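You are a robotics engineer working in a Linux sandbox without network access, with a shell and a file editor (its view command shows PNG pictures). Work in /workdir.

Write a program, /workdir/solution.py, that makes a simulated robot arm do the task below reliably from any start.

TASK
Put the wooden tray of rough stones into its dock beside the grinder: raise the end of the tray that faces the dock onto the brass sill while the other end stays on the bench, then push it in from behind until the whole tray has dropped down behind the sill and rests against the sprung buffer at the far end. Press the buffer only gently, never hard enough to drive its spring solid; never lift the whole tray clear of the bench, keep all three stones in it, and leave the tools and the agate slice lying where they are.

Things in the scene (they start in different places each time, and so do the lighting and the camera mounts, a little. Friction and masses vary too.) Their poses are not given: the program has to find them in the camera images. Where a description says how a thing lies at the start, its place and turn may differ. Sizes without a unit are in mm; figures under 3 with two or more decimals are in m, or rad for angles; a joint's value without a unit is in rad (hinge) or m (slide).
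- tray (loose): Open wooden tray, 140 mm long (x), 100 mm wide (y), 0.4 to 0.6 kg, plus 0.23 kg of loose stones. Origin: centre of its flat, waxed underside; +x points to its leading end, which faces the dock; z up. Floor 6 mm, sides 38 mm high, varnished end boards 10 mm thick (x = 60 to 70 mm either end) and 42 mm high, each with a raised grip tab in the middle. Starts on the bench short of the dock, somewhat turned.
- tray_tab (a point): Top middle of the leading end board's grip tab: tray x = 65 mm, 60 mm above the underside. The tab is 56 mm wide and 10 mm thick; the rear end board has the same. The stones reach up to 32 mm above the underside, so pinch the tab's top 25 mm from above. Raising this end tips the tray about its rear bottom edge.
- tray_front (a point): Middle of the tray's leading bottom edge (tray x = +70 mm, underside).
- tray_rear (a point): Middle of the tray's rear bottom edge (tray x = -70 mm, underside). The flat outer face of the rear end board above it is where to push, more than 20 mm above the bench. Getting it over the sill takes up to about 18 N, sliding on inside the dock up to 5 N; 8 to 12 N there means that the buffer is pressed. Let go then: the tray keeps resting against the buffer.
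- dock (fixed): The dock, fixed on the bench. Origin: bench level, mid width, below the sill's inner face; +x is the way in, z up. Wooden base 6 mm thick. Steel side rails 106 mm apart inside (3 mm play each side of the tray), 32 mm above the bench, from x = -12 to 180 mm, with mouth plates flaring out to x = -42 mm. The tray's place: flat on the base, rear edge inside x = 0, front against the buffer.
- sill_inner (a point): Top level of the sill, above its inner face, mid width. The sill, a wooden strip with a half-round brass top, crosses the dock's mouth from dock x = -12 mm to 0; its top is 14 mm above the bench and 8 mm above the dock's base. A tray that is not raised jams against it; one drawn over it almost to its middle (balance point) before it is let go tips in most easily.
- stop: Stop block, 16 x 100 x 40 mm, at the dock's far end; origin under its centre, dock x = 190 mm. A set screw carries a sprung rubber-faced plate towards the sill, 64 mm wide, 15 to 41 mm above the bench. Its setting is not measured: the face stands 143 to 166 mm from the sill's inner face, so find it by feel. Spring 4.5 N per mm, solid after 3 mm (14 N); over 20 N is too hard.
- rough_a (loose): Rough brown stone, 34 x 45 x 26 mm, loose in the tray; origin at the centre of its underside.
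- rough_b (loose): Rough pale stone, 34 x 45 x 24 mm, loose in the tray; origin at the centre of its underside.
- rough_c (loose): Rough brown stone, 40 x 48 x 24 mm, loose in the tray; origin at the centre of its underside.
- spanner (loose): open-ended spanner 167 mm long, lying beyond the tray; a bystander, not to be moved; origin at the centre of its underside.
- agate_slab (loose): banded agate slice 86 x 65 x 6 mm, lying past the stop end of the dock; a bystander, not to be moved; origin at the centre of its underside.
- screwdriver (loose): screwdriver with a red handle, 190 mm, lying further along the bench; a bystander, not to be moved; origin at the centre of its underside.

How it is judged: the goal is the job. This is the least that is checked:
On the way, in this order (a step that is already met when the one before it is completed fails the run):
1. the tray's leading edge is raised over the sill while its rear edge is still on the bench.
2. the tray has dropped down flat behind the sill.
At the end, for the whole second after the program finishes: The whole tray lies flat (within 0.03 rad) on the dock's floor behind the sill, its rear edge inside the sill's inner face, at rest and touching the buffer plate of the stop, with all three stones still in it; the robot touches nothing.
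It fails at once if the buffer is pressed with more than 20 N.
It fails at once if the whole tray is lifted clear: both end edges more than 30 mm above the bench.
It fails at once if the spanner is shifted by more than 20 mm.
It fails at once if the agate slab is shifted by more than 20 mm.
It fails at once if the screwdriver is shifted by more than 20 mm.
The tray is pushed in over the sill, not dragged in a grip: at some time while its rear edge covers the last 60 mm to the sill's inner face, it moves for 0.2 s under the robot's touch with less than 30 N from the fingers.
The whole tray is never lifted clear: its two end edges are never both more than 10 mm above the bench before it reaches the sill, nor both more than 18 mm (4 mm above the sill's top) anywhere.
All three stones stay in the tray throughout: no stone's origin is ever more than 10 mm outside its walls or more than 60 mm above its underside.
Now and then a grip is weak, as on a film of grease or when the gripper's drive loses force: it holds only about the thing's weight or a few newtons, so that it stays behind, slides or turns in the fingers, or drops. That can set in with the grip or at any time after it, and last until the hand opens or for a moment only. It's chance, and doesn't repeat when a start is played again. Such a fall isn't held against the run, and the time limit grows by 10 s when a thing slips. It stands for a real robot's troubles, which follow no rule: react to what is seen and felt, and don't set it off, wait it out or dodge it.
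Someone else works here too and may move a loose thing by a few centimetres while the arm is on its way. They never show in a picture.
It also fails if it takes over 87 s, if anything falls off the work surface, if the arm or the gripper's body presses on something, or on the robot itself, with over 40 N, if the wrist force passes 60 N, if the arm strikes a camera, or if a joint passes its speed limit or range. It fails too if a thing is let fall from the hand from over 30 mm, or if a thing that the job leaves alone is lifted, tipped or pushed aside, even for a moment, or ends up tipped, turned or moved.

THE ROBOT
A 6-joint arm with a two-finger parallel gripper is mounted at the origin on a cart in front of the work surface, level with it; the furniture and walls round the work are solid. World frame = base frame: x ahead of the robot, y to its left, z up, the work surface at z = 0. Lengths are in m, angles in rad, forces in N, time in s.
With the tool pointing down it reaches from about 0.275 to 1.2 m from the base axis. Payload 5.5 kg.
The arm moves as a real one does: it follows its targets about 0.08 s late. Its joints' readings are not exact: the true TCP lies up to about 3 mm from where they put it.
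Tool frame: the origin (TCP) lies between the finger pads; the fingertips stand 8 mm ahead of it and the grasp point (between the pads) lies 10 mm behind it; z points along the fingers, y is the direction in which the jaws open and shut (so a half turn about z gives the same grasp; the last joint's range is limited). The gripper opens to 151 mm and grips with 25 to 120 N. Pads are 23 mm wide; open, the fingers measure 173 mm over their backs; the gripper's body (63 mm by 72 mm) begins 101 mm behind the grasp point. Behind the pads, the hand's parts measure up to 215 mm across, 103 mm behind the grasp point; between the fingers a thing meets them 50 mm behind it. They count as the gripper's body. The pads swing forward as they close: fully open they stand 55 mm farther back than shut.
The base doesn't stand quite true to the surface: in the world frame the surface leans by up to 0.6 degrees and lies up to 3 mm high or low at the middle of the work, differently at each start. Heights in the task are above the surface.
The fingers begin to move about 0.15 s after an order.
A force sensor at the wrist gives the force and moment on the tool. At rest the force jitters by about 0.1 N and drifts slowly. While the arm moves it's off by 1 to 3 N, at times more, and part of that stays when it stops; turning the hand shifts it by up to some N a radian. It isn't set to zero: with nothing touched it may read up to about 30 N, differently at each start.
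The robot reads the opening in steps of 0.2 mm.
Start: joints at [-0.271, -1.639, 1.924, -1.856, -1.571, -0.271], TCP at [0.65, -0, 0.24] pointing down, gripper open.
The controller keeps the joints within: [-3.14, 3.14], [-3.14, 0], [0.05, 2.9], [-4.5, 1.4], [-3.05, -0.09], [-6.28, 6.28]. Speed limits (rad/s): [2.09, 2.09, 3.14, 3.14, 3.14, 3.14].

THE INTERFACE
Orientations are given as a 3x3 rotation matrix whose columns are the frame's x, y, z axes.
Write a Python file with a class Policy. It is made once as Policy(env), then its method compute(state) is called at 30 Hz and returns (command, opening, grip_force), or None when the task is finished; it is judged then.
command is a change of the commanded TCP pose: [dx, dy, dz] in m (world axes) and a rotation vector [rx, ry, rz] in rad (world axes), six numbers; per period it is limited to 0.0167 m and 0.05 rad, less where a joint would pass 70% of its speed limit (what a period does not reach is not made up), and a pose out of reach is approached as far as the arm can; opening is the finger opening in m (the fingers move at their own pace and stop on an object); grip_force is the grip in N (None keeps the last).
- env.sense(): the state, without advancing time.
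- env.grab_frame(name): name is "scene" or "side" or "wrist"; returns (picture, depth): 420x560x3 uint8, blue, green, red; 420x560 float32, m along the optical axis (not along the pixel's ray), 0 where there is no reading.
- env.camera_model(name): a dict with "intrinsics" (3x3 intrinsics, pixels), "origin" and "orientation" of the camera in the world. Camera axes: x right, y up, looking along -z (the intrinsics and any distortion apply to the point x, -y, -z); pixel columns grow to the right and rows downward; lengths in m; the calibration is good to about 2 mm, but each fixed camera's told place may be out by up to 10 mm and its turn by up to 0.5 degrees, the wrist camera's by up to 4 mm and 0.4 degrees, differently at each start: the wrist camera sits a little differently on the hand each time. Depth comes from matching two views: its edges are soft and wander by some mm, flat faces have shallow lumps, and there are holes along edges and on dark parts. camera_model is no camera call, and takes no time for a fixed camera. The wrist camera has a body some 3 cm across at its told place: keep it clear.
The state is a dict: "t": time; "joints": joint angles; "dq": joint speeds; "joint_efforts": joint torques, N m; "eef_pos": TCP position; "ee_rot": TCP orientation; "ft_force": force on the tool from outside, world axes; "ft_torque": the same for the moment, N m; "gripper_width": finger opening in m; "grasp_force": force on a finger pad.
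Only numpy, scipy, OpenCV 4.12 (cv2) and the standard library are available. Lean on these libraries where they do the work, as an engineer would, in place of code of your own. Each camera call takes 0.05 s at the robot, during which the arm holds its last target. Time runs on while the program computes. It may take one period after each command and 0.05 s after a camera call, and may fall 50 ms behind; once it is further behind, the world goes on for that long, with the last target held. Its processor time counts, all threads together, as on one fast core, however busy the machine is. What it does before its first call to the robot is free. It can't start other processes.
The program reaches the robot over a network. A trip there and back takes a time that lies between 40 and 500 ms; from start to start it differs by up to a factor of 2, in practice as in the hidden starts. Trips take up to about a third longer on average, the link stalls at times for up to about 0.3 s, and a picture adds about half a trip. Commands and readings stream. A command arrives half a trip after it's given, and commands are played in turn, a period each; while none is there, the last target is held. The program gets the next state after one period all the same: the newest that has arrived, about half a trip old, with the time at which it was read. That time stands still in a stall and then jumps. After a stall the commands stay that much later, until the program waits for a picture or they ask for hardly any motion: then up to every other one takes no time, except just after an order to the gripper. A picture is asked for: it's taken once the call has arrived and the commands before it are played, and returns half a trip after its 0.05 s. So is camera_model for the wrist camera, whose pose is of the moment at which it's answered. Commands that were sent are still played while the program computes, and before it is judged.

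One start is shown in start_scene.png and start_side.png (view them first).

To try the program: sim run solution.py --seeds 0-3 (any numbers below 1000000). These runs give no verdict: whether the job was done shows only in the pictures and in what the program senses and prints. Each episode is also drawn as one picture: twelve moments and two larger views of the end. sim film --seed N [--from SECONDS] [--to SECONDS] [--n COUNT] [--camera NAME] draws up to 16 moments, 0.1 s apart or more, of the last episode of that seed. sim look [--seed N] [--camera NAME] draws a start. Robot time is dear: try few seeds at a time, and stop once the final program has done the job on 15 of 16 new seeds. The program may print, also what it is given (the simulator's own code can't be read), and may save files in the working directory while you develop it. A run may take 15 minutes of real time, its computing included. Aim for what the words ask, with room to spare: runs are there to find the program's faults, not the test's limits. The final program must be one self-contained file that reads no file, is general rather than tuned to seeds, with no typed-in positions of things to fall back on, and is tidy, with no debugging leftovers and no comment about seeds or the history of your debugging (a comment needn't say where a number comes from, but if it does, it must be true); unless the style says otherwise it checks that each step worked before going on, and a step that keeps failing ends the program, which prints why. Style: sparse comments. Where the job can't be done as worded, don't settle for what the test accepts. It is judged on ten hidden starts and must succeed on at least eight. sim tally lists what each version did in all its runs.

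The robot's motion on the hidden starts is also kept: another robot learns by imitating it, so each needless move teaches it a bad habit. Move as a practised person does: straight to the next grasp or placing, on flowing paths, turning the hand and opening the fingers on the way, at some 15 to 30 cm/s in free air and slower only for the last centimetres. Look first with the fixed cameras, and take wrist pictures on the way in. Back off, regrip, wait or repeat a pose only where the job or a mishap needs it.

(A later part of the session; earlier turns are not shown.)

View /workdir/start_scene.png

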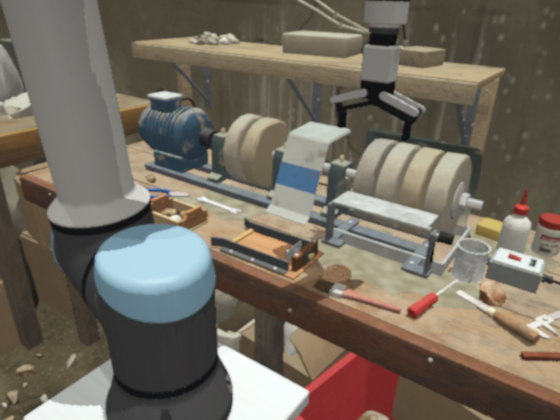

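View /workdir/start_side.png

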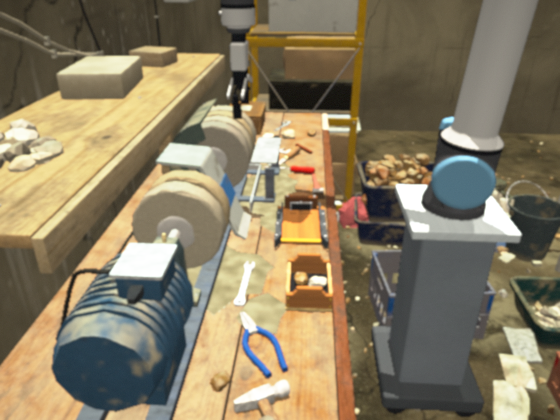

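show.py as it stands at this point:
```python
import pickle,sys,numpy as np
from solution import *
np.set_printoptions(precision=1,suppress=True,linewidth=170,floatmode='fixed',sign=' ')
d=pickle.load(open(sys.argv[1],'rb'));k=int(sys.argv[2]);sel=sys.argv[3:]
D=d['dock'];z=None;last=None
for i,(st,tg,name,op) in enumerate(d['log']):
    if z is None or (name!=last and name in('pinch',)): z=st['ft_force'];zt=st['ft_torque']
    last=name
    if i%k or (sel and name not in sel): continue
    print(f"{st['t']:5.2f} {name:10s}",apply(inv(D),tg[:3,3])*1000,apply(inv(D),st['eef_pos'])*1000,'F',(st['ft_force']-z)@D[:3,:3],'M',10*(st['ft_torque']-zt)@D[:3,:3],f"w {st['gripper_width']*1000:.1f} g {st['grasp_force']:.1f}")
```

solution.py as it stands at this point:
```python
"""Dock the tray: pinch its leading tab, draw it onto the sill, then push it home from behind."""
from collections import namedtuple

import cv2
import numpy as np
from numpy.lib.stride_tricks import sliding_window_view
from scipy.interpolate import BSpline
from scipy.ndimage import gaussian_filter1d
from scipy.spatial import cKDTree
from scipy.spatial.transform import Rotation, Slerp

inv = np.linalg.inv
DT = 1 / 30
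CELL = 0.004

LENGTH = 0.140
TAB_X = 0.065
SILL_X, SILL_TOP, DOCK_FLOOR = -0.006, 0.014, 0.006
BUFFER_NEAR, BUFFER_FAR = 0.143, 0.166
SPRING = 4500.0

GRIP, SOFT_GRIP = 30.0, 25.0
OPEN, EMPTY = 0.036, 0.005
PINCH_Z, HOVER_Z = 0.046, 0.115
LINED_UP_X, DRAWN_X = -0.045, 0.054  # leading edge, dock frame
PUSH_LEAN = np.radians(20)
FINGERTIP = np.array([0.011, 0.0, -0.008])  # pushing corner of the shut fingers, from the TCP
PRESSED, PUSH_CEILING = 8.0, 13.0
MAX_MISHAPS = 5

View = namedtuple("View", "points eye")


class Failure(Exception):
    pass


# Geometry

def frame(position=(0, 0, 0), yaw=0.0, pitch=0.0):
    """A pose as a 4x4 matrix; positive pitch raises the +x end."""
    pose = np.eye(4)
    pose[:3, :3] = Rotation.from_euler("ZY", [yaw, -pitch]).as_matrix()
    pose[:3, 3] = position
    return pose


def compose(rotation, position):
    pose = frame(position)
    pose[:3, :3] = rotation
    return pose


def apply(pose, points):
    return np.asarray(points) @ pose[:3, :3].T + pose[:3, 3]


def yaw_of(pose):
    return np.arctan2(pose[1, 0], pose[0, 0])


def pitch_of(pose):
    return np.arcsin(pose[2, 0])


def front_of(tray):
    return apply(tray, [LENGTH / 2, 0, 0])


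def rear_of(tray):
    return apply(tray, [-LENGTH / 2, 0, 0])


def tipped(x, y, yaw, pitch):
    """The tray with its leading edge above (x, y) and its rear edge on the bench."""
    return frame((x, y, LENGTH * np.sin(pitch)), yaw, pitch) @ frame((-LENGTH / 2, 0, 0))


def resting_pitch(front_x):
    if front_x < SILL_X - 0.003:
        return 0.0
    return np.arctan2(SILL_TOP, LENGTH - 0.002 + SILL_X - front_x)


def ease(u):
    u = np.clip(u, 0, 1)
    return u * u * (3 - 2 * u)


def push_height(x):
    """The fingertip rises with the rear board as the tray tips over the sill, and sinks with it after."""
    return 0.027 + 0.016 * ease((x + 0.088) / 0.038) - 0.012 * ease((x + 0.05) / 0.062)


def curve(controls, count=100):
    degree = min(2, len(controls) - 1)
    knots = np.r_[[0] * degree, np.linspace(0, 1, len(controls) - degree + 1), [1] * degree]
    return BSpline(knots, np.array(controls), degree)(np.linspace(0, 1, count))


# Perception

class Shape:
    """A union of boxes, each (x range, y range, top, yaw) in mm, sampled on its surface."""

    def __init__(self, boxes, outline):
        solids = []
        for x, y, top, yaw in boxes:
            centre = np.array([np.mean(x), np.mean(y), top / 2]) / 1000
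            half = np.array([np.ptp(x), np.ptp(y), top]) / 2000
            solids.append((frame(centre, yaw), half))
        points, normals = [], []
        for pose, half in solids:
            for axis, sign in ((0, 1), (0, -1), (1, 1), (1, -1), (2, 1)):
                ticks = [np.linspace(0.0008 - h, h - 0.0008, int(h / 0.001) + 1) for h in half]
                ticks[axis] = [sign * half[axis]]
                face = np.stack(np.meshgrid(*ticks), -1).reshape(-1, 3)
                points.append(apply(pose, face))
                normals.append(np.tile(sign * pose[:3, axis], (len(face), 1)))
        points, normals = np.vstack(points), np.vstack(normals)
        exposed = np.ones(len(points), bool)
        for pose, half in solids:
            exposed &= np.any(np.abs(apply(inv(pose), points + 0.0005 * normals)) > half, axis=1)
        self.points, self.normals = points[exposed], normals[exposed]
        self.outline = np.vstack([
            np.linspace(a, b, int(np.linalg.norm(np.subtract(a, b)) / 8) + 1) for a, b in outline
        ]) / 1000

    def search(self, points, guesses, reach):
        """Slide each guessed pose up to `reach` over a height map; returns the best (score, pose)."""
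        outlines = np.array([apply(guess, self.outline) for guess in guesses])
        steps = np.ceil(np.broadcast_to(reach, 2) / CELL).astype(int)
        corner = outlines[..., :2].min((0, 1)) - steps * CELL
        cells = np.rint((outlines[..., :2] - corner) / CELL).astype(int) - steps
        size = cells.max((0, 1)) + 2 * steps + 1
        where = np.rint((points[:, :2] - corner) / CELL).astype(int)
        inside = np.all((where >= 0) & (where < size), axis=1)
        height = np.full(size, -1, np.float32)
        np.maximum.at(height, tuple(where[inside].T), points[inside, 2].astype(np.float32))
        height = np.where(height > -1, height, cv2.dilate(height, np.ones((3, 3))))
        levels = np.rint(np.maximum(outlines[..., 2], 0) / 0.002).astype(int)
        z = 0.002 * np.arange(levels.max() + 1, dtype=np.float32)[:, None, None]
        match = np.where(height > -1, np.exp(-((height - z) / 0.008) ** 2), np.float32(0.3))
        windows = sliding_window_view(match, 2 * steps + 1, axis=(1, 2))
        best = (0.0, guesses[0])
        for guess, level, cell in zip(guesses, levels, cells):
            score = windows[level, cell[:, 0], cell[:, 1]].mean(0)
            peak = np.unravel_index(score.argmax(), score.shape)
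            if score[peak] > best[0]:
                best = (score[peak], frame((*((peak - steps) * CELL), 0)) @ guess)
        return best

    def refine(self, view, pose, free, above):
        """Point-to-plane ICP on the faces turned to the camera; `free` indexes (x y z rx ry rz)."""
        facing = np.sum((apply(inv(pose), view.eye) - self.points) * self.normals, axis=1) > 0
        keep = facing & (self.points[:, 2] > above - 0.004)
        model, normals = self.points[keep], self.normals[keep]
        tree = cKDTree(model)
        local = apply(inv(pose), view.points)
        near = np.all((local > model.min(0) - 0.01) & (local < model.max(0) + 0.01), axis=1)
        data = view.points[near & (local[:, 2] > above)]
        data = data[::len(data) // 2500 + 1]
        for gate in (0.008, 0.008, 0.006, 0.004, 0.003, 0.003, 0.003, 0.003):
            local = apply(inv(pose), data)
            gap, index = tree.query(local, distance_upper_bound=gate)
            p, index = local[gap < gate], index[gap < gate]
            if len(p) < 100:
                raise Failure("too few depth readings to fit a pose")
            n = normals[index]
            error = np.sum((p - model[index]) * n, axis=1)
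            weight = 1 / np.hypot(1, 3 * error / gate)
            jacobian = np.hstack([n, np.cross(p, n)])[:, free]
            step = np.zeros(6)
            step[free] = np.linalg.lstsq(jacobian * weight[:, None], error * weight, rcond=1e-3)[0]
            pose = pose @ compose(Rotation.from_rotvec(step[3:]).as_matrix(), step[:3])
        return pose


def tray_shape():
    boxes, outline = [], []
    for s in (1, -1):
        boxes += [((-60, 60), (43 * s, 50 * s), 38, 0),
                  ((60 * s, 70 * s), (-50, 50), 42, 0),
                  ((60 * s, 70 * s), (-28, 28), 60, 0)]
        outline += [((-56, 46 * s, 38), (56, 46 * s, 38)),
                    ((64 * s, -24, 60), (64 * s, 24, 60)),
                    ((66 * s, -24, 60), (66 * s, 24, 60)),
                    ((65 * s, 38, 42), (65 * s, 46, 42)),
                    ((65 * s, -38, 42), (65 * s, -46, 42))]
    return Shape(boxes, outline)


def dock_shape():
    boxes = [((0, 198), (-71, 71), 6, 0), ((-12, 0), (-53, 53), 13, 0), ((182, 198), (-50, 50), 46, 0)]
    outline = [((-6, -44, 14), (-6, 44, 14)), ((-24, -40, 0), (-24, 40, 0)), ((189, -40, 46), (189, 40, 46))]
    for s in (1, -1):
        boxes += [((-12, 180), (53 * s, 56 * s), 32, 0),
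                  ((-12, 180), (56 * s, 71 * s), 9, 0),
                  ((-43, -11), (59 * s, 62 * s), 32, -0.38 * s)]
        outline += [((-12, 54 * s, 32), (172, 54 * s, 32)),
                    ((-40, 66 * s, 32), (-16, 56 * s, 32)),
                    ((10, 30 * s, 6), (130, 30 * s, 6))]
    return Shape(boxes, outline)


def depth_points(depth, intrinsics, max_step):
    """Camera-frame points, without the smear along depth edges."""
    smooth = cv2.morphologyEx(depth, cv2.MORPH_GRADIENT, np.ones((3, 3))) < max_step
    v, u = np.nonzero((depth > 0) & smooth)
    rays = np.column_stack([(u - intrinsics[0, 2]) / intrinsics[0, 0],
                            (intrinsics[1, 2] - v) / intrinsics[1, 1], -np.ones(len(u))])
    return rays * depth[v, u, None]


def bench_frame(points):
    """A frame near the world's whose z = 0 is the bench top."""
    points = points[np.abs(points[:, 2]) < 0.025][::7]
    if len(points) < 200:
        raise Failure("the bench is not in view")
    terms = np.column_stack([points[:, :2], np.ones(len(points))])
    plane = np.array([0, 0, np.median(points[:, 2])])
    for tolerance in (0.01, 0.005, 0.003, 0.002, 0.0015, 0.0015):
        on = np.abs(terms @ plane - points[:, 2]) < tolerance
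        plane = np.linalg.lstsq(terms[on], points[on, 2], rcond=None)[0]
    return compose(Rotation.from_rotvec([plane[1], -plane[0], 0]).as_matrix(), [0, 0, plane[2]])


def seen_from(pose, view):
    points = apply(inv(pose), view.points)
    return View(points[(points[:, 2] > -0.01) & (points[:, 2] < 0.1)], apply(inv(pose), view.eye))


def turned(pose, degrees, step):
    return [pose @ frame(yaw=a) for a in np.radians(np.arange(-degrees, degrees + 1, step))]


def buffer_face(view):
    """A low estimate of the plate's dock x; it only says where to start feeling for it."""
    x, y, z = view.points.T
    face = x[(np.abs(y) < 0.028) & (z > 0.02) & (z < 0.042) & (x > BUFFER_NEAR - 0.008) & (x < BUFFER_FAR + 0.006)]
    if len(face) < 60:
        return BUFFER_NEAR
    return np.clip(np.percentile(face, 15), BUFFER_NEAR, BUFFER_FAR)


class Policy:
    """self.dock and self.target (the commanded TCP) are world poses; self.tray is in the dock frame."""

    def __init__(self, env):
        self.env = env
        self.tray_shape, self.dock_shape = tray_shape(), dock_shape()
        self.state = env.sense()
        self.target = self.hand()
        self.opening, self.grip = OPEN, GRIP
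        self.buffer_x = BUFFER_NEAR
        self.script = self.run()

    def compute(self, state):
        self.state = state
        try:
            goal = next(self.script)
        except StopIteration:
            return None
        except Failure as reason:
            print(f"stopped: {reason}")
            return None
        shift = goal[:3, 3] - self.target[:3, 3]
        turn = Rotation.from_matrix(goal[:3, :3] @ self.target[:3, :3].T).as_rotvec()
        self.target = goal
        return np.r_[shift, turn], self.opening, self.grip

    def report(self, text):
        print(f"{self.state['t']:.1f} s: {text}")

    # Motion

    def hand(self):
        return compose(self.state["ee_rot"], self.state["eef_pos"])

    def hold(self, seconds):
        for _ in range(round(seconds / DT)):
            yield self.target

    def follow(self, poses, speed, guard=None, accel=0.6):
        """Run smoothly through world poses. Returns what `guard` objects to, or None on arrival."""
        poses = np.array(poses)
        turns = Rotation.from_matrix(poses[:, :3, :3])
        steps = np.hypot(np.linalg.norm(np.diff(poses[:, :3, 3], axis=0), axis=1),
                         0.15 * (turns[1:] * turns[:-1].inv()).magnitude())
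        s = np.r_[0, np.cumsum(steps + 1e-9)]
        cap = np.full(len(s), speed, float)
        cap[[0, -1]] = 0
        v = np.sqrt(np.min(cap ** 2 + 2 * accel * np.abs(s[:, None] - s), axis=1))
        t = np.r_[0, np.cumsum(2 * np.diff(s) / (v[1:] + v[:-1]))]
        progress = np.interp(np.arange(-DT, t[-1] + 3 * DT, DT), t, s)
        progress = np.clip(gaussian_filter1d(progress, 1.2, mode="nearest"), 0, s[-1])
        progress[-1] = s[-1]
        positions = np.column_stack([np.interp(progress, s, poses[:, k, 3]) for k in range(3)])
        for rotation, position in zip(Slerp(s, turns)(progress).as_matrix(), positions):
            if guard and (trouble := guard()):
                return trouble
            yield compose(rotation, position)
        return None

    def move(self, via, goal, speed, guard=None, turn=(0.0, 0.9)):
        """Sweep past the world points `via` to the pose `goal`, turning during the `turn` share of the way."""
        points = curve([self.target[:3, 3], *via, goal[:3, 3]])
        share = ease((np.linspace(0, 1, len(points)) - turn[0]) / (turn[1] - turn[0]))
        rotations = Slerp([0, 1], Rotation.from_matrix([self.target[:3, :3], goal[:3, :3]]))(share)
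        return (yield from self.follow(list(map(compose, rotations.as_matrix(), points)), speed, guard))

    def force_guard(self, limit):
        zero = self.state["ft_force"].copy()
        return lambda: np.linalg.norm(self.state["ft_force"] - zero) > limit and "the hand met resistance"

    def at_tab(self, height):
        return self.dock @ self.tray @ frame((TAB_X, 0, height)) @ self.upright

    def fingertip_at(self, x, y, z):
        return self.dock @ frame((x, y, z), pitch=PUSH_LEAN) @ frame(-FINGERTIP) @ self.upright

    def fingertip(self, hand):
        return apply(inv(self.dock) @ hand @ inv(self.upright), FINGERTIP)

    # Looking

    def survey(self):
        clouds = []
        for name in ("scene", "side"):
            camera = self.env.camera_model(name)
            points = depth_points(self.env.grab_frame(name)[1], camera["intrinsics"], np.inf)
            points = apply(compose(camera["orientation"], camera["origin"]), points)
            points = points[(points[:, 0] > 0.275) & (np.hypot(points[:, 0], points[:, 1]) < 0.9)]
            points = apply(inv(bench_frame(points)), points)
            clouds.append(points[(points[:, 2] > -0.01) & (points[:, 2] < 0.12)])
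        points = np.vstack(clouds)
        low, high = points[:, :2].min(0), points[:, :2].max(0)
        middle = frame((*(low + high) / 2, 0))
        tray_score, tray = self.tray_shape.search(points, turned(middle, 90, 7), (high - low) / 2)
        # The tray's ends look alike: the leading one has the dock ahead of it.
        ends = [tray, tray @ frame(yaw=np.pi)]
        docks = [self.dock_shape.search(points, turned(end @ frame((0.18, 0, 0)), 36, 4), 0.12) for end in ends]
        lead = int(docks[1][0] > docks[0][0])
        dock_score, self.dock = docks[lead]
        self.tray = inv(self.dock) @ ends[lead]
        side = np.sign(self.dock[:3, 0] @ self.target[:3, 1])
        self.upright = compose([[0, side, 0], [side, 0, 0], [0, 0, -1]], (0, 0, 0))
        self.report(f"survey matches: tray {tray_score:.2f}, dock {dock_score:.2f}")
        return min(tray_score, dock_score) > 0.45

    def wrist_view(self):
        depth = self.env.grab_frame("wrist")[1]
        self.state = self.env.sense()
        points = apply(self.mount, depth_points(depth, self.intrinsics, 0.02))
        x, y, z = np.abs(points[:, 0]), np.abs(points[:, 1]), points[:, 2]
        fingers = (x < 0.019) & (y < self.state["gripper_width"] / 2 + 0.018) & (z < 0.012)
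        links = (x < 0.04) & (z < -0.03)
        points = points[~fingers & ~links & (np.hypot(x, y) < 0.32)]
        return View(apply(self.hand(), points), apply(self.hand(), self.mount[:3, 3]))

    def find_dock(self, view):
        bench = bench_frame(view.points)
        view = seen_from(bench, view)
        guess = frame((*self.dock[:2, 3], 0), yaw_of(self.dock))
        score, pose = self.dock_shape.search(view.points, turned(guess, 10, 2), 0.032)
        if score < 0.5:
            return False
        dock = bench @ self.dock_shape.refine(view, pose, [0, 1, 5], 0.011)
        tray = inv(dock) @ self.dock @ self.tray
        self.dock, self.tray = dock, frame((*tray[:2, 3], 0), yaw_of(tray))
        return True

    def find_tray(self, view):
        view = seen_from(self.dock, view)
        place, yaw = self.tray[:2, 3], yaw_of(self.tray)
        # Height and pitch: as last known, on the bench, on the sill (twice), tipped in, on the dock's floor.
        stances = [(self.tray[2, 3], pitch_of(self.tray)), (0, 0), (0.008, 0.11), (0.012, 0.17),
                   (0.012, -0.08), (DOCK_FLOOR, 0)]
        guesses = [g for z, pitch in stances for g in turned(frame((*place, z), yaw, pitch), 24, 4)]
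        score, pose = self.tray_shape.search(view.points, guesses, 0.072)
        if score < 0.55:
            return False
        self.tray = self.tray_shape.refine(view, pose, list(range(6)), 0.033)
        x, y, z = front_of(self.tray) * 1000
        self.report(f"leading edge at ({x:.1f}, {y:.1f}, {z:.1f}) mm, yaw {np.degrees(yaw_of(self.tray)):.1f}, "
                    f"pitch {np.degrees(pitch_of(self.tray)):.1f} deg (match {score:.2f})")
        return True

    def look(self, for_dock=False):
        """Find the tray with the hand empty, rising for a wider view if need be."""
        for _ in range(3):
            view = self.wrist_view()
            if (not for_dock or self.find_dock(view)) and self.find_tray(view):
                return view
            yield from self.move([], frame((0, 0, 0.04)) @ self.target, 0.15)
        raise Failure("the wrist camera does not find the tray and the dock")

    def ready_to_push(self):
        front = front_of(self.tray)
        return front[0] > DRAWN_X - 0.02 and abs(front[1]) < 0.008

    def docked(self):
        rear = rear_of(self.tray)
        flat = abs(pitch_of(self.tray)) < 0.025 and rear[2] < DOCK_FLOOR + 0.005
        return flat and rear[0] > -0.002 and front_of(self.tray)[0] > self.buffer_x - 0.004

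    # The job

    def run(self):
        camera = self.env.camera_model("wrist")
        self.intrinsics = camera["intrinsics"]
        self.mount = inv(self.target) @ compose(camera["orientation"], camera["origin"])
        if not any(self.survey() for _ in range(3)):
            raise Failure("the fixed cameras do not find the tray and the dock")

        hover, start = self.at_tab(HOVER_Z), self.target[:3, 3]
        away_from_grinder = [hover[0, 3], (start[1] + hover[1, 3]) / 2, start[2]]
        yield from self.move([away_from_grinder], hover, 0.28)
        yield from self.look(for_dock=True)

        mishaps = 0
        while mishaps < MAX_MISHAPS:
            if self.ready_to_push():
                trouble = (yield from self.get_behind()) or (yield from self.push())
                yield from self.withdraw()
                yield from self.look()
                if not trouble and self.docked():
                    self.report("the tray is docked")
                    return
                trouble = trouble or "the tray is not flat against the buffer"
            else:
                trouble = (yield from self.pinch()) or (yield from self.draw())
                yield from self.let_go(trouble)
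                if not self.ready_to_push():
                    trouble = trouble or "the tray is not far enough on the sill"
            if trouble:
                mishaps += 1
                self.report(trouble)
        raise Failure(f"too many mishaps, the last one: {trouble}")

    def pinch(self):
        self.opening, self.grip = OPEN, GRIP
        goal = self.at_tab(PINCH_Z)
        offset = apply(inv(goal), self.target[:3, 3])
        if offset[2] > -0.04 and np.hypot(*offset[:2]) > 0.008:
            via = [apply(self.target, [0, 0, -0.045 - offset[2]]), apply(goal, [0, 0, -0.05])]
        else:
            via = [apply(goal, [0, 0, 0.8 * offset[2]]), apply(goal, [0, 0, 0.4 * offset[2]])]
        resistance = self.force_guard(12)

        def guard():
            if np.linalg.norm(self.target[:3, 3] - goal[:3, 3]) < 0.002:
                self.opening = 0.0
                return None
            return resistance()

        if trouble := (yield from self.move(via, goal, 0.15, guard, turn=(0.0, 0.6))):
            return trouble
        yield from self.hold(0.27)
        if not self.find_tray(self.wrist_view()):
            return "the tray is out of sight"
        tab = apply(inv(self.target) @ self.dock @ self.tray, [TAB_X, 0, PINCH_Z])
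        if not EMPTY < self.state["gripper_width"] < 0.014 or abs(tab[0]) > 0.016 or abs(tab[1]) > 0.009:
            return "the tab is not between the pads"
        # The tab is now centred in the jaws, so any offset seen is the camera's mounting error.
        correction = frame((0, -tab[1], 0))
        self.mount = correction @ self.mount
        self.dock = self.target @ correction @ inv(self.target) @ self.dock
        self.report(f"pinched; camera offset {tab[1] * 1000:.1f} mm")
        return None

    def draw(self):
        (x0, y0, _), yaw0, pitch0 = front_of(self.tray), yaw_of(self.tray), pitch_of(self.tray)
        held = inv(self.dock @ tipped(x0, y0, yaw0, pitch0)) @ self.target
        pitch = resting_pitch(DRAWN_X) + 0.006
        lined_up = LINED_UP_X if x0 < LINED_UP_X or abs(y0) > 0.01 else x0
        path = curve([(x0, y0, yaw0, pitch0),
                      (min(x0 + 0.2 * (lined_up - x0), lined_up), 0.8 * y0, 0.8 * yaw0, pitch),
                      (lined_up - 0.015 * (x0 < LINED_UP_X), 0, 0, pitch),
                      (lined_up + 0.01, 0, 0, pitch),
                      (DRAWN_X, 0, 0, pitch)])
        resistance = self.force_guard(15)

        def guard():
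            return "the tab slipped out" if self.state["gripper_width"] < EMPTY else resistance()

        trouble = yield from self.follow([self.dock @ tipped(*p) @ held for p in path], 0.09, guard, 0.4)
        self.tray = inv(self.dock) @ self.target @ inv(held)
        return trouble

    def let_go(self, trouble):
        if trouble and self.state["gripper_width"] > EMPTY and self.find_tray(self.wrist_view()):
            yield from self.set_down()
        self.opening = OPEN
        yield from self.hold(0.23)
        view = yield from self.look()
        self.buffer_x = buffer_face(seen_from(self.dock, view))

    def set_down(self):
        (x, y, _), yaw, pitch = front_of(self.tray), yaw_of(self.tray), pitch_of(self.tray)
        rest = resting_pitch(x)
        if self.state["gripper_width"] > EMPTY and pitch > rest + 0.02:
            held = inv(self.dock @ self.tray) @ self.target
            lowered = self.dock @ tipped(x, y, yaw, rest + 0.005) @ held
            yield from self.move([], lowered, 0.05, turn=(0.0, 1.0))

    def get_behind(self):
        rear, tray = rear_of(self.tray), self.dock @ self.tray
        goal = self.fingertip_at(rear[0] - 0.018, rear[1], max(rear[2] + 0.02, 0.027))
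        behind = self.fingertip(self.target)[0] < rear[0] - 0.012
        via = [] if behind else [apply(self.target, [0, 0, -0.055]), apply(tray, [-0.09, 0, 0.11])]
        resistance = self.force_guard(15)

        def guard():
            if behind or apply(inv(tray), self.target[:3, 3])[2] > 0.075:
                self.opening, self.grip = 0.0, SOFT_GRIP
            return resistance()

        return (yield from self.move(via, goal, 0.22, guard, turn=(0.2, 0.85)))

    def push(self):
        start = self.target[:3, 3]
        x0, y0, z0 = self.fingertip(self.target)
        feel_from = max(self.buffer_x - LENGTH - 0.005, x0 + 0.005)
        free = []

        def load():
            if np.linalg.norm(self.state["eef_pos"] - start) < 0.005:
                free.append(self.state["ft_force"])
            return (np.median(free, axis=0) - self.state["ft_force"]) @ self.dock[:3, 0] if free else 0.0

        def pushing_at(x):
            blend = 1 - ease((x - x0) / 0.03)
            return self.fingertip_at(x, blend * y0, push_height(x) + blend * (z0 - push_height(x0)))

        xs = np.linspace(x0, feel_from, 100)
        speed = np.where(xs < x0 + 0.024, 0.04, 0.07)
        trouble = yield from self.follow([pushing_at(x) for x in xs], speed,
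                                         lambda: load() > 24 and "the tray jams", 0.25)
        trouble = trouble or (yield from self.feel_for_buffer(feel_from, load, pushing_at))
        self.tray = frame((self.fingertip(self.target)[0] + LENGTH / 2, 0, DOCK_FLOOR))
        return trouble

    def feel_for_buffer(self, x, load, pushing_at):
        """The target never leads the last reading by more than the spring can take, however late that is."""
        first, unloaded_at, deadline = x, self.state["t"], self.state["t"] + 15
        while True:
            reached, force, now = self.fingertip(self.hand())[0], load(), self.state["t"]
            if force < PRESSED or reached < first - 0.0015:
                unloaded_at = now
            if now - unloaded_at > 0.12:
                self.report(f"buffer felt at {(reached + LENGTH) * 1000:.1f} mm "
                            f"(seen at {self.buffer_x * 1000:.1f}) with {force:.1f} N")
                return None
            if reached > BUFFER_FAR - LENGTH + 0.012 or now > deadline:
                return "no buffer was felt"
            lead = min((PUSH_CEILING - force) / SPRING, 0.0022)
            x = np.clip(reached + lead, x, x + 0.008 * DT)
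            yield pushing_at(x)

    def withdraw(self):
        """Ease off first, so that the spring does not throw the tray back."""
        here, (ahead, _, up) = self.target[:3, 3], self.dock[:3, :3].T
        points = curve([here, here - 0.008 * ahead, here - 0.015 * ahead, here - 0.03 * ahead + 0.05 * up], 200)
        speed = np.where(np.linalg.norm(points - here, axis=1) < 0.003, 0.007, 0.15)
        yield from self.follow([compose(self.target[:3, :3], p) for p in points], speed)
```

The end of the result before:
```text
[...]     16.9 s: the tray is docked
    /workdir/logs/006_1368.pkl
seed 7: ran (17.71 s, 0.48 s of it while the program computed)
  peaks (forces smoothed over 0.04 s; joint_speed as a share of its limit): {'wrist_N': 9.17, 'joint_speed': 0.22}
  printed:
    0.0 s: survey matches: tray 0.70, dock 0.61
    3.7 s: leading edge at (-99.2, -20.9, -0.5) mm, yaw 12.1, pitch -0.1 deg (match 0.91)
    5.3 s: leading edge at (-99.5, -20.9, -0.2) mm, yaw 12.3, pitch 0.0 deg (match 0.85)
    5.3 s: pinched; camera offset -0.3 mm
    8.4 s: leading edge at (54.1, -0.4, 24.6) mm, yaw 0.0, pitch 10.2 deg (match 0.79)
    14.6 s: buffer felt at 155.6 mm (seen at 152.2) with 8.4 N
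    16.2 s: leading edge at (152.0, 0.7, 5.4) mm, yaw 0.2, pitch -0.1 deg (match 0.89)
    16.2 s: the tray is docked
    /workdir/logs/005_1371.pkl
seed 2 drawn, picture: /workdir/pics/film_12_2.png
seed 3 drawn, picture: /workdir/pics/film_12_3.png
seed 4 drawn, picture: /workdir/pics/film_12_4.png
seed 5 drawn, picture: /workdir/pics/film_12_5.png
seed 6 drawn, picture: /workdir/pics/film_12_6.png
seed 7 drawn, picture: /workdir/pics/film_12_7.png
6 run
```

```bash
cd /workdir; sim film --seed 2 --from 0.8 --to 4 --n 16 --camera side; sim film --seed 4 --from 0.8 --to 9.8 --n 16 --camera side; cat > t5.py <<'E'
from solution import *
import pickle,glob
for f in sorted(glob.glob('logs/*')):
    d=pickle.load(open(f,'rb'));L=d['log']
    h=[l for l in L if l[2]=='move'][-1][1]; g=[l for l in L if l[2]=='pinch'][-1][1]
    ph={}
    for st,tg,n,o in L: ph.setdefault(n,st['t'])
    print(f,d['dock'][:2,3].round(3),np.degrees(yaw_of(d['dock'])).round(1),g[:2,3].round(3),'hover->grasp',((g-h)[:2,3]*1000).round(),np.degrees(yaw_of(g)-yaw_of(h)).round(),{k:round(v,1) for k,v in ph.items()})
E
python3 t5.py
```

```text
picture: /workdir/pics/part_0_2.png
picture: /workdir/pics/part_1_4.png
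logs/000_1247.pkl [0.462 0.25 ] -85.8 [0.505 0.362] hover->grasp [-7.  6.] -2.0 {'move': 0.0, 'pinch': 2.9, 'draw': 4.6, 'let_go': 7.5, 'get_behind': 7.8, 'push': 9.8, 'withdraw': 14.2, '': 15.5}
logs/001_1337.pkl [0.458 0.271] -92.6 [0.467 0.402] hover->grasp [ 3. -0.] 2.0 {'move': 0.0, 'pinch': 3.1, 'draw': 4.6, 'let_go': 7.5, 'get_behind': 7.8, 'push': 9.7, 'withdraw': 13.3, '': 14.6}
logs/002_1334.pkl [0.51  0.274] -88.9 [0.495 0.348] hover->grasp [-1. -5.] 2.0 {'move': 0.0, 'pinch': 3.3, 'draw': 5.0, 'let_go': 7.7, 'get_behind': 7.9, 'push': 10.0, 'withdraw': 14.7, '': 16.0}
logs/003_1333.pkl [0.466 0.282] -88.7 [0.501 0.372] hover->grasp [ 7. -1.] 4.0 {'move': 0.0, 'pinch': 3.3, 'draw': 4.9, 'let_go': 7.7, 'get_behind': 7.9, 'push': 10.0, 'withdraw': 14.2, '': 15.4}
logs/004_1335.pkl [0.528 0.285] -93.3 [0.433 0.416] hover->grasp [1. 4.] 3.0 {'move': 0.0, 'pinch': 3.6, 'draw': 5.3, 'let_go': 8.8, 'get_behind': 9.0, 'push': 11.1, 'withdraw': 15.6, '': 16.8}
logs/005_1371.pkl [0.521 0.301] -91.9 [0.502 0.406] hover->grasp [-8. -2.] -4.0 {'move': 0.0, 'pinch': 3.2, 'draw': 4.9, 'let_go': 7.8, 'get_behind': 8.0, 'push': 10.1, 'withdraw': 14.6, '': 15.8}
logs/006_1368.pkl [0.467 0.268] -91.0 [0.52 0.38] hover->grasp [ -7. -13.] -5.0 {'move': 0.0, 'pinch': 3.2, 'draw': 4.9, 'let_go': 7.9, 'get_behind': 8.1, 'push': 10.2, 'withdraw': 15.3, '': 16.5}
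```

View /workdir/pics/part_1_4.png

```bash
cd /workdir; cat > t6.py <<'E'
from solution import *
import pickle,glob,sys
ims=[]
for f in sorted(glob.glob('logs/*'))[int(sys.argv[1]):int(sys.argv[2])]:
    d=pickle.load(open(f,'rb'));n,(img,dep),st=[s for s in d['shots'] if s[0]=='wrist'][0]
    cam=compose(st['ee_rot'],st['eef_pos'])@d['mount'];K=d['K'];img=img.copy()
    dr=[l[1] for l in d['log'] if l[2]=='draw']
    for h in dr[::6]:
        T=h@inv(d['upright'])@frame((-TAB_X,0,-PINCH_Z))
        c=apply(inv(cam)@T,[[-.07,.05,0],[.07,.05,0],[.07,-.05,0],[-.07,-.05,0]])
        uv=np.c_[K[0,2]+K[0,0]*c[:,0]/-c[:,2],K[1,2]-K[0,0]*c[:,1]/-c[:,2]]
        cv2.polylines(img,[uv.astype(np.int32)],True,(0,255,0))
    ims.append(img[:330])
while len(ims)%3: ims.append(ims[0]*0)
cv2.imwrite('m.png',np.vstack([np.hstack(ims[i:i+3]) for i in range(0,len(ims),3)]))
E
python3 t6.py 1 7
```

View /workdir/m.png

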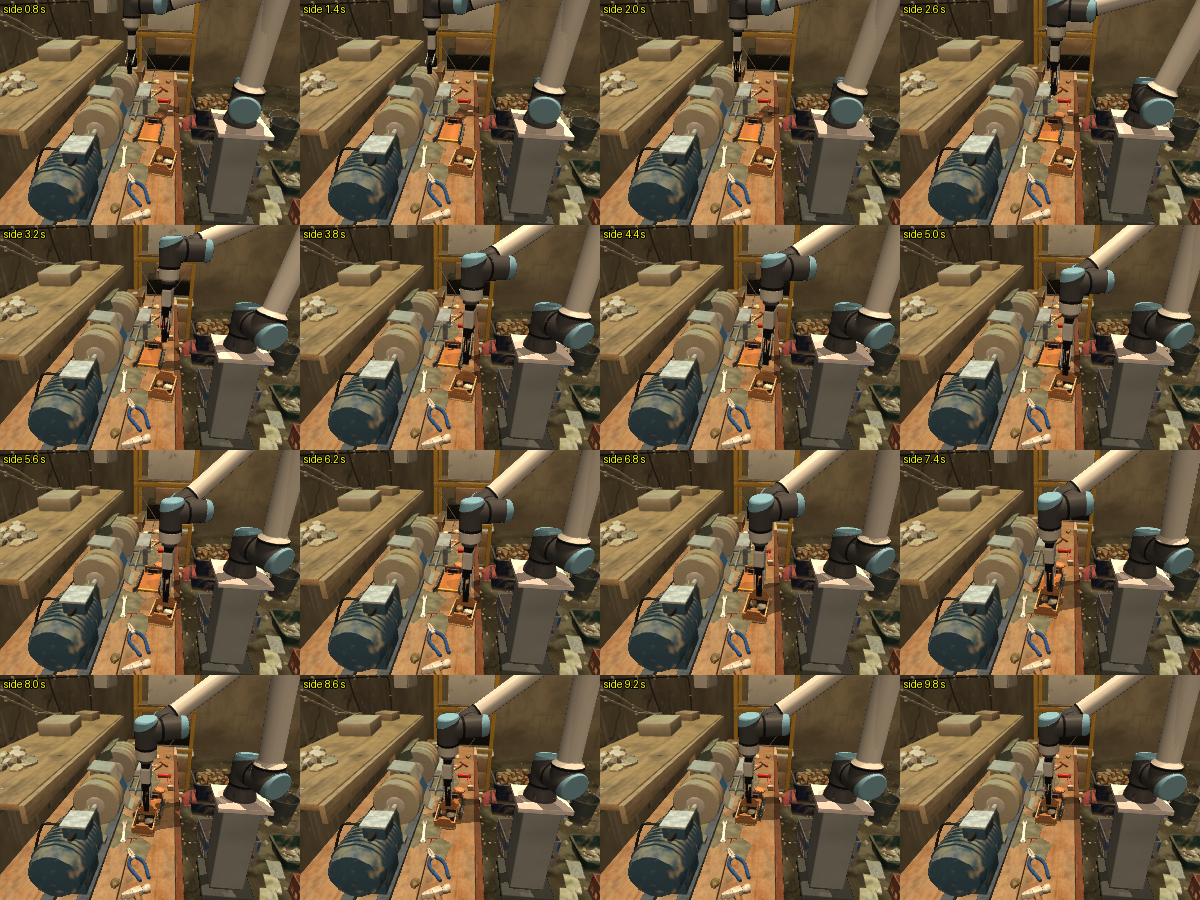

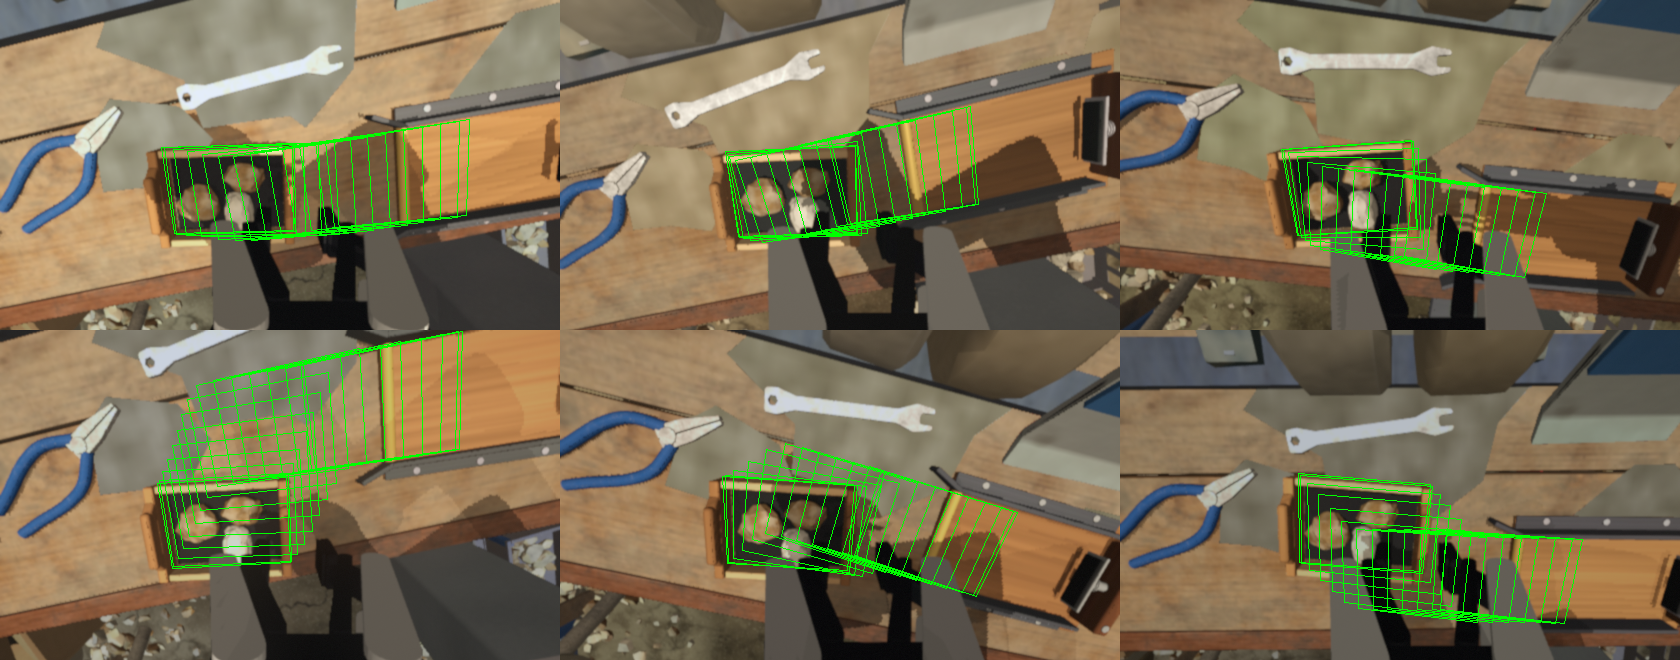

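```bash
cd /workdir; python3 - <<'E'
s=open('solution.py').read()
s=s.replace('FINGERTIP = np.array([0.011,','FINGERTIP = np.array([0.0095,')
s=s.replace('GRIP, SOFT_GRIP = 30.0, 25.0','GRIP = 25.0')
s=s.replace('self.opening, self.grip = OPEN, GRIP','self.opening = OPEN').replace('self.opening, self.grip = 0.0, SOFT_GRIP','self.opening = 0.0').replace('self.opening, self.grip','self.opening, GRIP')
s=s.replace('36, 4), 0.12)','36, 4), 0.18)')
open('solution.py','w').write(s)
E
cat > inj.txt <<'E'

_B2=Policy
class Policy(_B2):
    n=0; fired=False
    def compute(s,st):
        r=super().compute(st)
        if r is None: return r
        if s.log[-1][2]=='draw' and not s.fired:
            x=apply(inv(s.dock)@s.target@inv(s.upright),[.005,0,-PINCH_Z])[0]
            if x>INJ_X:
                s.n+=1
                if s.n==1: print('inject',st['t'],x)
                if s.n<=INJ_N: return r[0],INJ_W,r[2]
        elif s.n: s.fired=True
        return r
E
cat > inj.sh <<'E'
(cat solution.py wrap.txt inj.txt; echo "INJ_X,INJ_N,INJ_W=$2,$3,$4") > dev_$1.py; sim run dev_$1.py --seeds $1; rm dev_$1.py
E
bash inj.sh 8 -0.06 5 0.0098; bash inj.sh 9 -0.03 100 0.0099
```

```text
seed 8: ran (17.3 s, 0.42 s of it while the program computed)
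  peaks (forces smoothed over 0.04 s; joint_speed as a share of its limit): {'wrist_N': 8.99, 'joint_speed': 0.23}
  printed:
    0.0 s: survey matches: tray 0.65, dock 0.61
    3.7 s: leading edge at (-95.5, -25.9, -0.4) mm, yaw 14.7, pitch -0.0 deg (match 0.90)
    5.3 s: leading edge at (-96.0, -26.1, 0.0) mm, yaw 14.7, pitch -0.0 deg (match 0.86)
    5.3 s: pinched; camera offset -0.5 mm
    inject 6.2833 -0.05855191694025274
    8.4 s: leading edge at (53.7, 0.0, 24.4) mm, yaw -0.1, pitch 10.3 deg (match 0.81)
    14.2 s: buffer felt at 164.0 mm (seen at 162.3) with 8.3 N
    15.8 s: leading edge at (162.1, -0.7, 5.7) mm, yaw -0.1, pitch 0.0 deg (match 0.89)
    15.8 s: the tray is docked
    /workdir/logs/007_1517.pkl
seed 8 drawn, picture: /workdir/pics/film_13_8.png
1 run
seed 9: ran (16.32 s, 0.46 s of it while the program computed)
  peaks (forces smoothed over 0.04 s; joint_speed as a share of its limit): {'wrist_N': 9.89, 'joint_speed': 0.23}
  printed:
    0.0 s: survey matches: tray 0.74, dock 0.61
    3.3 s: leading edge at (-97.2, -0.9, -0.6) mm, yaw 6.0, pitch -0.1 deg (match 0.91)
    4.8 s: leading edge at (-94.3, -1.0, -0.8) mm, yaw 6.0, pitch 0.0 deg (match 0.87)
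    4.8 s: pinched; camera offset 2.8 mm
    inject 5.925 -0.027635001716509643
    7.6 s: leading edge at (49.8, -0.3, 22.3) mm, yaw -0.3, pitch 9.6 deg (match 0.81)
    13.4 s: buffer felt at 158.5 mm (seen at 155.5) with 8.5 N
    14.9 s: leading edge at (155.4, -0.0, 5.0) mm, yaw -0.0, pitch 0.0 deg (match 0.88)
    14.9 s: the tray is docked
    /workdir/logs/008_1542.pkl
seed 9 drawn, picture: /workdir/pics/film_14_9.png
1 run
```

```bash
cd /workdir; python3 show.py logs/007* 2 draw let_go; python3 show.py logs/008* 2 draw let_go
```

```text
 5.36 draw       [-100.8  -27.2   45.8] [-100.9  -27.1   45.8] F [ 0.4  0.5  2.9] M [-0.9 -1.3  0.5] w 8.5 g 26.2
 5.41 draw       [-100.7  -27.1   46.6] [-100.9  -27.1   45.8] F [ 0.3  0.5  3.0] M [-0.8 -1.4  0.5] w 8.5 g 26.2
 5.49 draw       [-100.6  -26.8   48.2] [-100.9  -27.1   45.8] F [ 0.3  0.5  2.9] M [-0.8 -1.3  0.5] w 8.5 g 26.2
 5.54 draw       [-100.2  -26.3   50.9] [-100.9  -27.1   45.8] F [ 0.4  0.4  2.9] M [-0.8 -1.3  0.5] w 8.5 g 26.2
 5.61 draw       [-99.6 -25.5  54.4] [-100.9  -27.1   45.8] F [-0.0  0.9  1.3] M [ 0.4  0.9  0.5] w 8.5 g 25.9
 5.67 draw       [-98.7 -24.4  58.0] [-100.8  -27.3   45.9] F [ 0.3  0.4 -3.1] M [ 0.1  1.1 -0.1] w 8.5 g 25.4
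 5.76 draw       [-97.4 -22.9  61.4] [-100.5  -27.4   46.8] F [ 0.4  0.2 -3.1] M [-1.3  1.8  0.4] w 8.5 g 25.4
 5.81 draw       [-95.7 -21.1  64.4] [-100.3  -27.2   48.1] F [ 0.2  0.4 -2.7] M [-2.2  1.7  0.7] w 8.5 g 25.4
 5.88 draw       [-93.4 -18.8  66.9] [-99.8 -26.7  50.8] F [-0.0 -0.7 -2.7] M [-2.8  2.8  0.7] w 8.5 g 25.4
 5.94 draw       [-90.7 -16.0  68.6] [-99.2 -25.8  54.3] F [-0.2 -0.3 -1.9] M [-3.0  4.2  0.5] w 8.5 g 25.4
 6.03 draw       [-87.6 -13.0  69.4] [-98.1 -24.3  58.7] F [-0.2 -0.3 -2.4] M [-3.3  5.7  0.4] w 8.5 g 25.4
 6.08 draw       [-84.2 -10.0  69.5] [-96.9 -22.9  61.7] F [-0.5 -0.9 -2.1] M [-3.7  6.9  0.2] w 8.5 g 25.4
 6.15 draw       [-80.6  -7.1  69.5] [-95.2 -21.0  64.6] F [-0.9 -0.7 -2.2] M [-3.9  8.1  0.2] w 8.5 g 25.4
 6.21 draw       [-76.5  -4.4  69.5] [-93.2 -18.9  66.7] F [-1.7 -1.5 -1.5] M [-4.0  9.0  0.1] w 8.5 g 25.4
 6.28 draw       [-71.8  -2.1  69.5] [-90.1 -15.7  68.4] F [-1.5 -1.3 -1.9] M [-3.3  9.1  0.1] w 8.5 g 25.4
 6.33 draw       [-66.5  -0.5  69.5] [-87.8 -13.5  69.0] F [-2.4 -0.6 -1.8] M [-3.0  9.3  0.1] w 8.5 g 25.4
 6.42 draw       [-60.6   0.1  69.5] [-83.5  -9.7  69.2] F [-1.3 -1.2 -1.9] M [-3.0  9.8  0.1] w 8.5 g 25.4
 6.48 draw       [-54.6   0.1  69.5] [-80.3  -7.3  69.2] F [-0.9 -0.9 -1.7] M [-2.0  9.6  0.1] w 8.5 g 25.4
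 6.53 draw       [-48.6   0.1  69.5] [-77.2  -5.3  69.2] F [-1.1 -1.2 -2.4] M [-1.3  9.6  0.2] w 8.5 g 25.4
 6.62 draw       [-42.6   0.1  69.5] [-70.7  -2.1  69.2] F [-2.5 -0.2 -2.0] M [  0.2  10.1   0.0] w 8.5 g 25.4
 6.67 draw       [-36.6   0.1  69.5] [-66.8  -0.9  69.2] F [-2.1 -0.4 -1.9] M [ 1.3  9.3  0.0] w 9.3 g 10.8
 6.73 draw       [-30.6   0.1  69.5] [-61.6  -0.2  69.2] F [-1.4  0.0 -1.7] M [ 1.5  9.4 -0.0] w 9.8 g 2.8
 6.82 draw       [-24.6   0.1  69.5] [-54.2  -0.0  69.2] F [-1.6 -1.0 -2.0] M [ 0.5 10.4 -0.2] w 9.8 g 3.6
 6.88 draw       [-18.6   0.1  69.5] [-48.3  -0.1  69.3] F [-1.6 -1.1 -1.2] M [ 0.6 11.4 -0.2] w 8.2 g 27.5
 6.94 draw       [-12.6   0.1  69.5] [-43.0  -0.1  69.3] F [-1.8 -1.1 -0.9] M [ 0.6 10.8 -0.1] w 8.2 g 27.5
 7.03 draw       [-6.6  0.1 69.5] [-35.5  -0.1  69.3] F [-2.4 -0.7 -1.6] M [ 0.6 10.9 -0.2] w 8.2 g 27.5
 7.09 draw       [-0.6  0.1 69.5] [-29.5  -0.1  69.3] F [-2.1 -0.9 -1.5] M [ 0.6 11.1 -0.2] w 8.2 g 27.5
 7.15 draw       [  5.4   0.1  69.5] [-24.3  -0.1  69.3] F [-1.7 -0.9 -1.2] M [ 0.6 10.9 -0.2] w 8.2 g 27.5
 7.22 draw       [ 11.4   0.1  69.5] [-18.3  -0.1  69.3] F [-1.9 -1.6 -1.5] M [ 0.6 10.9 -0.2] w 8.2 g 27.5
 7.28 draw       [ 17.4   0.1  69.5] [-12.3  -0.1  69.3] F [-1.8 -0.6 -2.3] M [ 0.6 11.0 -0.2] w 8.2 g 27.5
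 7.36 draw       [ 23.4   0.1  69.5] [-5.5 -0.1 69.3] F [-1.7 -1.0 -1.9] M [ 0.6 10.8 -0.1] w 8.2 g 27.5
 7.41 draw       [ 29.2   0.1  69.5] [-1.0 -0.1 69.3] F [-1.3 -1.7 -1.8] M [ 0.6 10.9 -0.1] w 8.2 g 27.5
 7.48 draw       [ 34.1   0.1  69.5] [ 5.7 -0.1 69.3] F [-2.3 -1.1 -0.9] M [ 0.5 10.9 -0.3] w 8.2 g 27.5
 7.56 draw       [ 37.2   0.1  69.5] [12.5 -0.1 69.3] F [-2.0 -0.9 -1.3] M [ 0.5 10.8 -0.2] w 8.2 g 27.5
 7.62 draw       [ 39.3   0.1  69.5] [17.7 -0.1 69.3] F [-1.7 -1.0 -1.7] M [ 0.6 10.9 -0.2] w 8.2 g 27.5
 7.68 draw       [ 40.6   0.1  69.5] [23.7 -0.1 69.3] F [-1.3 -1.1 -1.5] M [ 0.6 10.4 -0.2] w 8.2 g 27.5
 7.75 draw       [ 40.8   0.1  69.5] [29.4 -0.1 69.3] F [-1.4 -0.5 -1.4] M [ 0.6  9.2 -0.2] w 8.2 g 27.5
 7.82 let_go     [ 40.8   0.1  69.5] [34.1 -0.1 69.3] F [-0.9 -0.6 -0.8] M [ 0.5  8.5 -0.1] w 8.2 g 27.4
 7.88 let_go     [ 40.8   0.1  69.5] [37.2 -0.1 69.3] F [-1.2 -0.7 -1.7] M [ 0.6  9.4 -0.2] w 8.2 g 27.5
 7.96 let_go     [ 40.8   0.1  69.5] [ 39.4   0.0  69.4] F [-3.5 -1.2  2.0] M [-0.3 15.6 -0.1] w 8.2 g 28.0
 4.83 draw       [-99.3  -1.1  45.6] [-99.4  -0.9  45.6] F [ 0.5 -0.6  3.8] M [-2.2 -0.2  0.7] w 8.2 g 26.1
 4.91 draw       [-99.2  -1.1  46.4] [-99.4  -0.9  45.6] F [ 0.4 -0.7  3.9] M [-2.1 -0.3  0.5] w 8.2 g 26.1
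 4.97 draw       [-99.1  -1.2  48.0] [-99.4  -0.9  45.6] F [ 0.5 -0.7  3.9] M [-2.2 -0.2  0.5] w 8.2 g 26.1
 5.03 draw       [-98.8  -1.2  50.9] [-99.5  -1.0  45.6] F [-0.2  0.3  1.9] M [ 1.3  3.1  0.7] w 8.2 g 25.8
 5.11 draw       [-98.2  -1.3  54.5] [-99.3  -1.3  45.8] F [ 0.1  0.0 -3.2] M [ 0.2  2.6 -0.3] w 8.2 g 25.2
 5.17 draw       [-97.2  -1.3  58.4] [-99.1  -1.5  46.6] F [ 0.1 -0.3 -3.5] M [ 0.1  3.7 -0.3] w 8.2 g 25.2
 5.24 draw       [-95.8  -1.3  62.1] [-98.8  -1.6  48.6] F [ 0.3  0.0 -3.6] M [-0.9  4.4  0.2] w 8.2 g 25.2
 5.29 draw       [-93.5  -1.1  65.6] [-98.5  -1.7  50.8] F [ 0.4  0.0 -3.5] M [-1.6  5.4  0.4] w 8.2 g 25.2
 5.36 draw       [-89.9  -0.9  68.3] [-97.9  -1.7  54.4] F [-0.3  0.3 -3.1] M [-1.9  6.8  0.3] w 8.2 g 25.2
 5.44 draw       [-84.9  -0.5  69.2] [-96.6  -1.6  59.2] F [-0.6 -0.3 -3.4] M [-2.0  8.5  0.2] w 8.2 g 25.2
 5.51 draw       [-79.4  -0.2  69.2] [-95.0  -1.6  62.8] F [-0.9 -1.1 -2.9] M [-2.3 10.2  0.3] w 8.2 g 25.2
 5.57 draw       [-73.7   0.1  69.2] [-92.8  -1.4  65.7] F [-1.5 -0.9 -2.6] M [-3.0 12.3  0.1] w 8.2 g 25.2
 5.62 draw       [-67.9   0.3  69.2] [-89.6  -1.2  67.9] F [-2.2 -0.9 -2.4] M [-3.0 14.0  0.2] w 8.2 g 25.2
 5.70 draw       [-61.9   0.4  69.2] [-84.1  -0.7  68.9] F [-0.0 -0.6 -3.5] M [-2.0 12.0  0.2] w 8.2 g 25.1
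 5.78 draw       [-55.9   0.4  69.2] [-78.3  -0.4  68.9] F [-0.2 -0.3 -3.4] M [-1.7 12.3  0.2] w 8.2 g 25.2
 5.84 draw       [-49.9   0.4  69.2] [-72.7  -0.2  68.9] F [-0.5 -0.3 -3.6] M [-1.0 11.4  0.2] w 8.2 g 25.2
 5.89 draw       [-43.9   0.4  69.2] [-68.2  -0.0  68.9] F [ 0.1  0.3 -3.6] M [-0.5 11.4  0.1] w 8.2 g 25.2
 5.96 draw       [-37.9   0.4  69.2] [-62.3   0.1  68.9] F [-0.2 -0.0 -3.5] M [-0.2 11.1  0.1] w 8.2 g 25.2
 6.04 draw       [-31.9   0.4  69.2] [-54.7   0.1  68.9] F [ 0.0  0.2 -3.5] M [-0.4 11.1  0.1] w 8.2 g 25.2
 6.11 draw       [-25.9   0.4  69.2] [-48.7   0.1  68.9] F [ 0.2 -0.1 -3.6] M [-0.4 11.2  0.0] w 8.2 g 25.2
 6.17 draw       [-19.9   0.4  69.2] [-42.7   0.1  68.9] F [ 0.2 -0.1 -3.7] M [-0.4 11.2  0.0] w 8.2 g 25.2
 6.24 draw       [-13.9   0.4  69.2] [-36.7   0.0  68.9] F [ 0.0 -0.3 -3.4] M [-0.4 11.1  0.1] w 8.2 g 25.2
 6.31 draw       [-7.9  0.4 69.2] [-30.7   0.1  68.9] F [ 0.5 -0.1 -2.5] M [-0.2  9.2  0.3] w 10.0 g 2.9
 6.38 draw       [-1.9  0.4 69.2] [-24.8   0.0  68.9] F [ 0.3 -0.1 -3.8] M [-0.4 10.7 -0.0] w 10.0 g 4.7
 6.44 draw       [  4.1   0.4  69.2] [-18.8   0.0  68.9] F [ 0.1 -0.4 -3.8] M [-0.3 11.1  0.0] w 10.0 g 4.7
 6.51 draw       [ 10.1   0.4  69.2] [-12.8   0.0  68.9] F [-0.8  0.7 -3.4] M [-0.6 11.2 -0.0] w 10.0 g 4.7
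 6.58 draw       [ 16.1   0.4  69.2] [-6.8  0.0 68.9] F [-0.6 -0.2 -3.5] M [-0.5 10.8 -0.0] w 10.0 g 4.7
 6.63 draw       [ 22.1   0.4  69.2] [-1.5  0.0 68.9] F [-0.7 -0.1 -3.6] M [-0.5 11.0  0.0] w 10.0 g 4.7
 6.71 draw       [ 28.0   0.4  69.2] [  5.2   0.0  68.9] F [-0.0 -0.1 -3.8] M [-0.5 11.1  0.0] w 10.0 g 4.7
 6.76 draw       [ 33.2   0.4  69.2] [  9.7   0.0  68.9] F [ 0.0 -0.0 -3.7] M [-0.5 11.1 -0.0] w 10.0 g 4.7
 6.83 draw       [ 36.7   0.4  69.2] [ 16.5   0.0  68.9] F [-0.2 -0.2 -3.5] M [-0.6 11.0  0.0] w 10.0 g 4.7
 6.90 draw       [ 39.0   0.4  69.2] [ 22.4   0.0  68.9] F [ 1.2  0.2 -3.2] M [-0.3  7.3  0.1] w 10.0 g 4.7
 6.97 draw       [ 40.5   0.4  69.2] [ 28.1   0.4  69.2] F [-3.4 -0.7  2.9] M [-1.6 20.0 -0.0] w 10.0 g 6.0
 7.03 draw       [ 40.8   0.4  69.2] [ 32.4   0.5  69.4] F [-2.3 -0.2  2.4] M [-0.1 18.7  0.0] w 10.0 g 7.1
 7.11 let_go     [ 40.8   0.4  69.2] [ 36.4   0.6  69.4] F [-2.3  0.2  2.2] M [-0.5 18.8 -0.0] w 10.0 g 8.2
 7.17 let_go     [ 40.8   0.4  69.2] [ 38.7   0.6  69.4] F [-2.1 -0.0  2.5] M [-0.4 18.4 -0.1] w 10.0 g 8.9
 7.22 let_go     [ 40.8   0.4  69.2] [ 39.8   0.6  69.4] F [-2.5  0.0  2.2] M [-0.2 18.6  0.0] w 10.0 g 9.1
```

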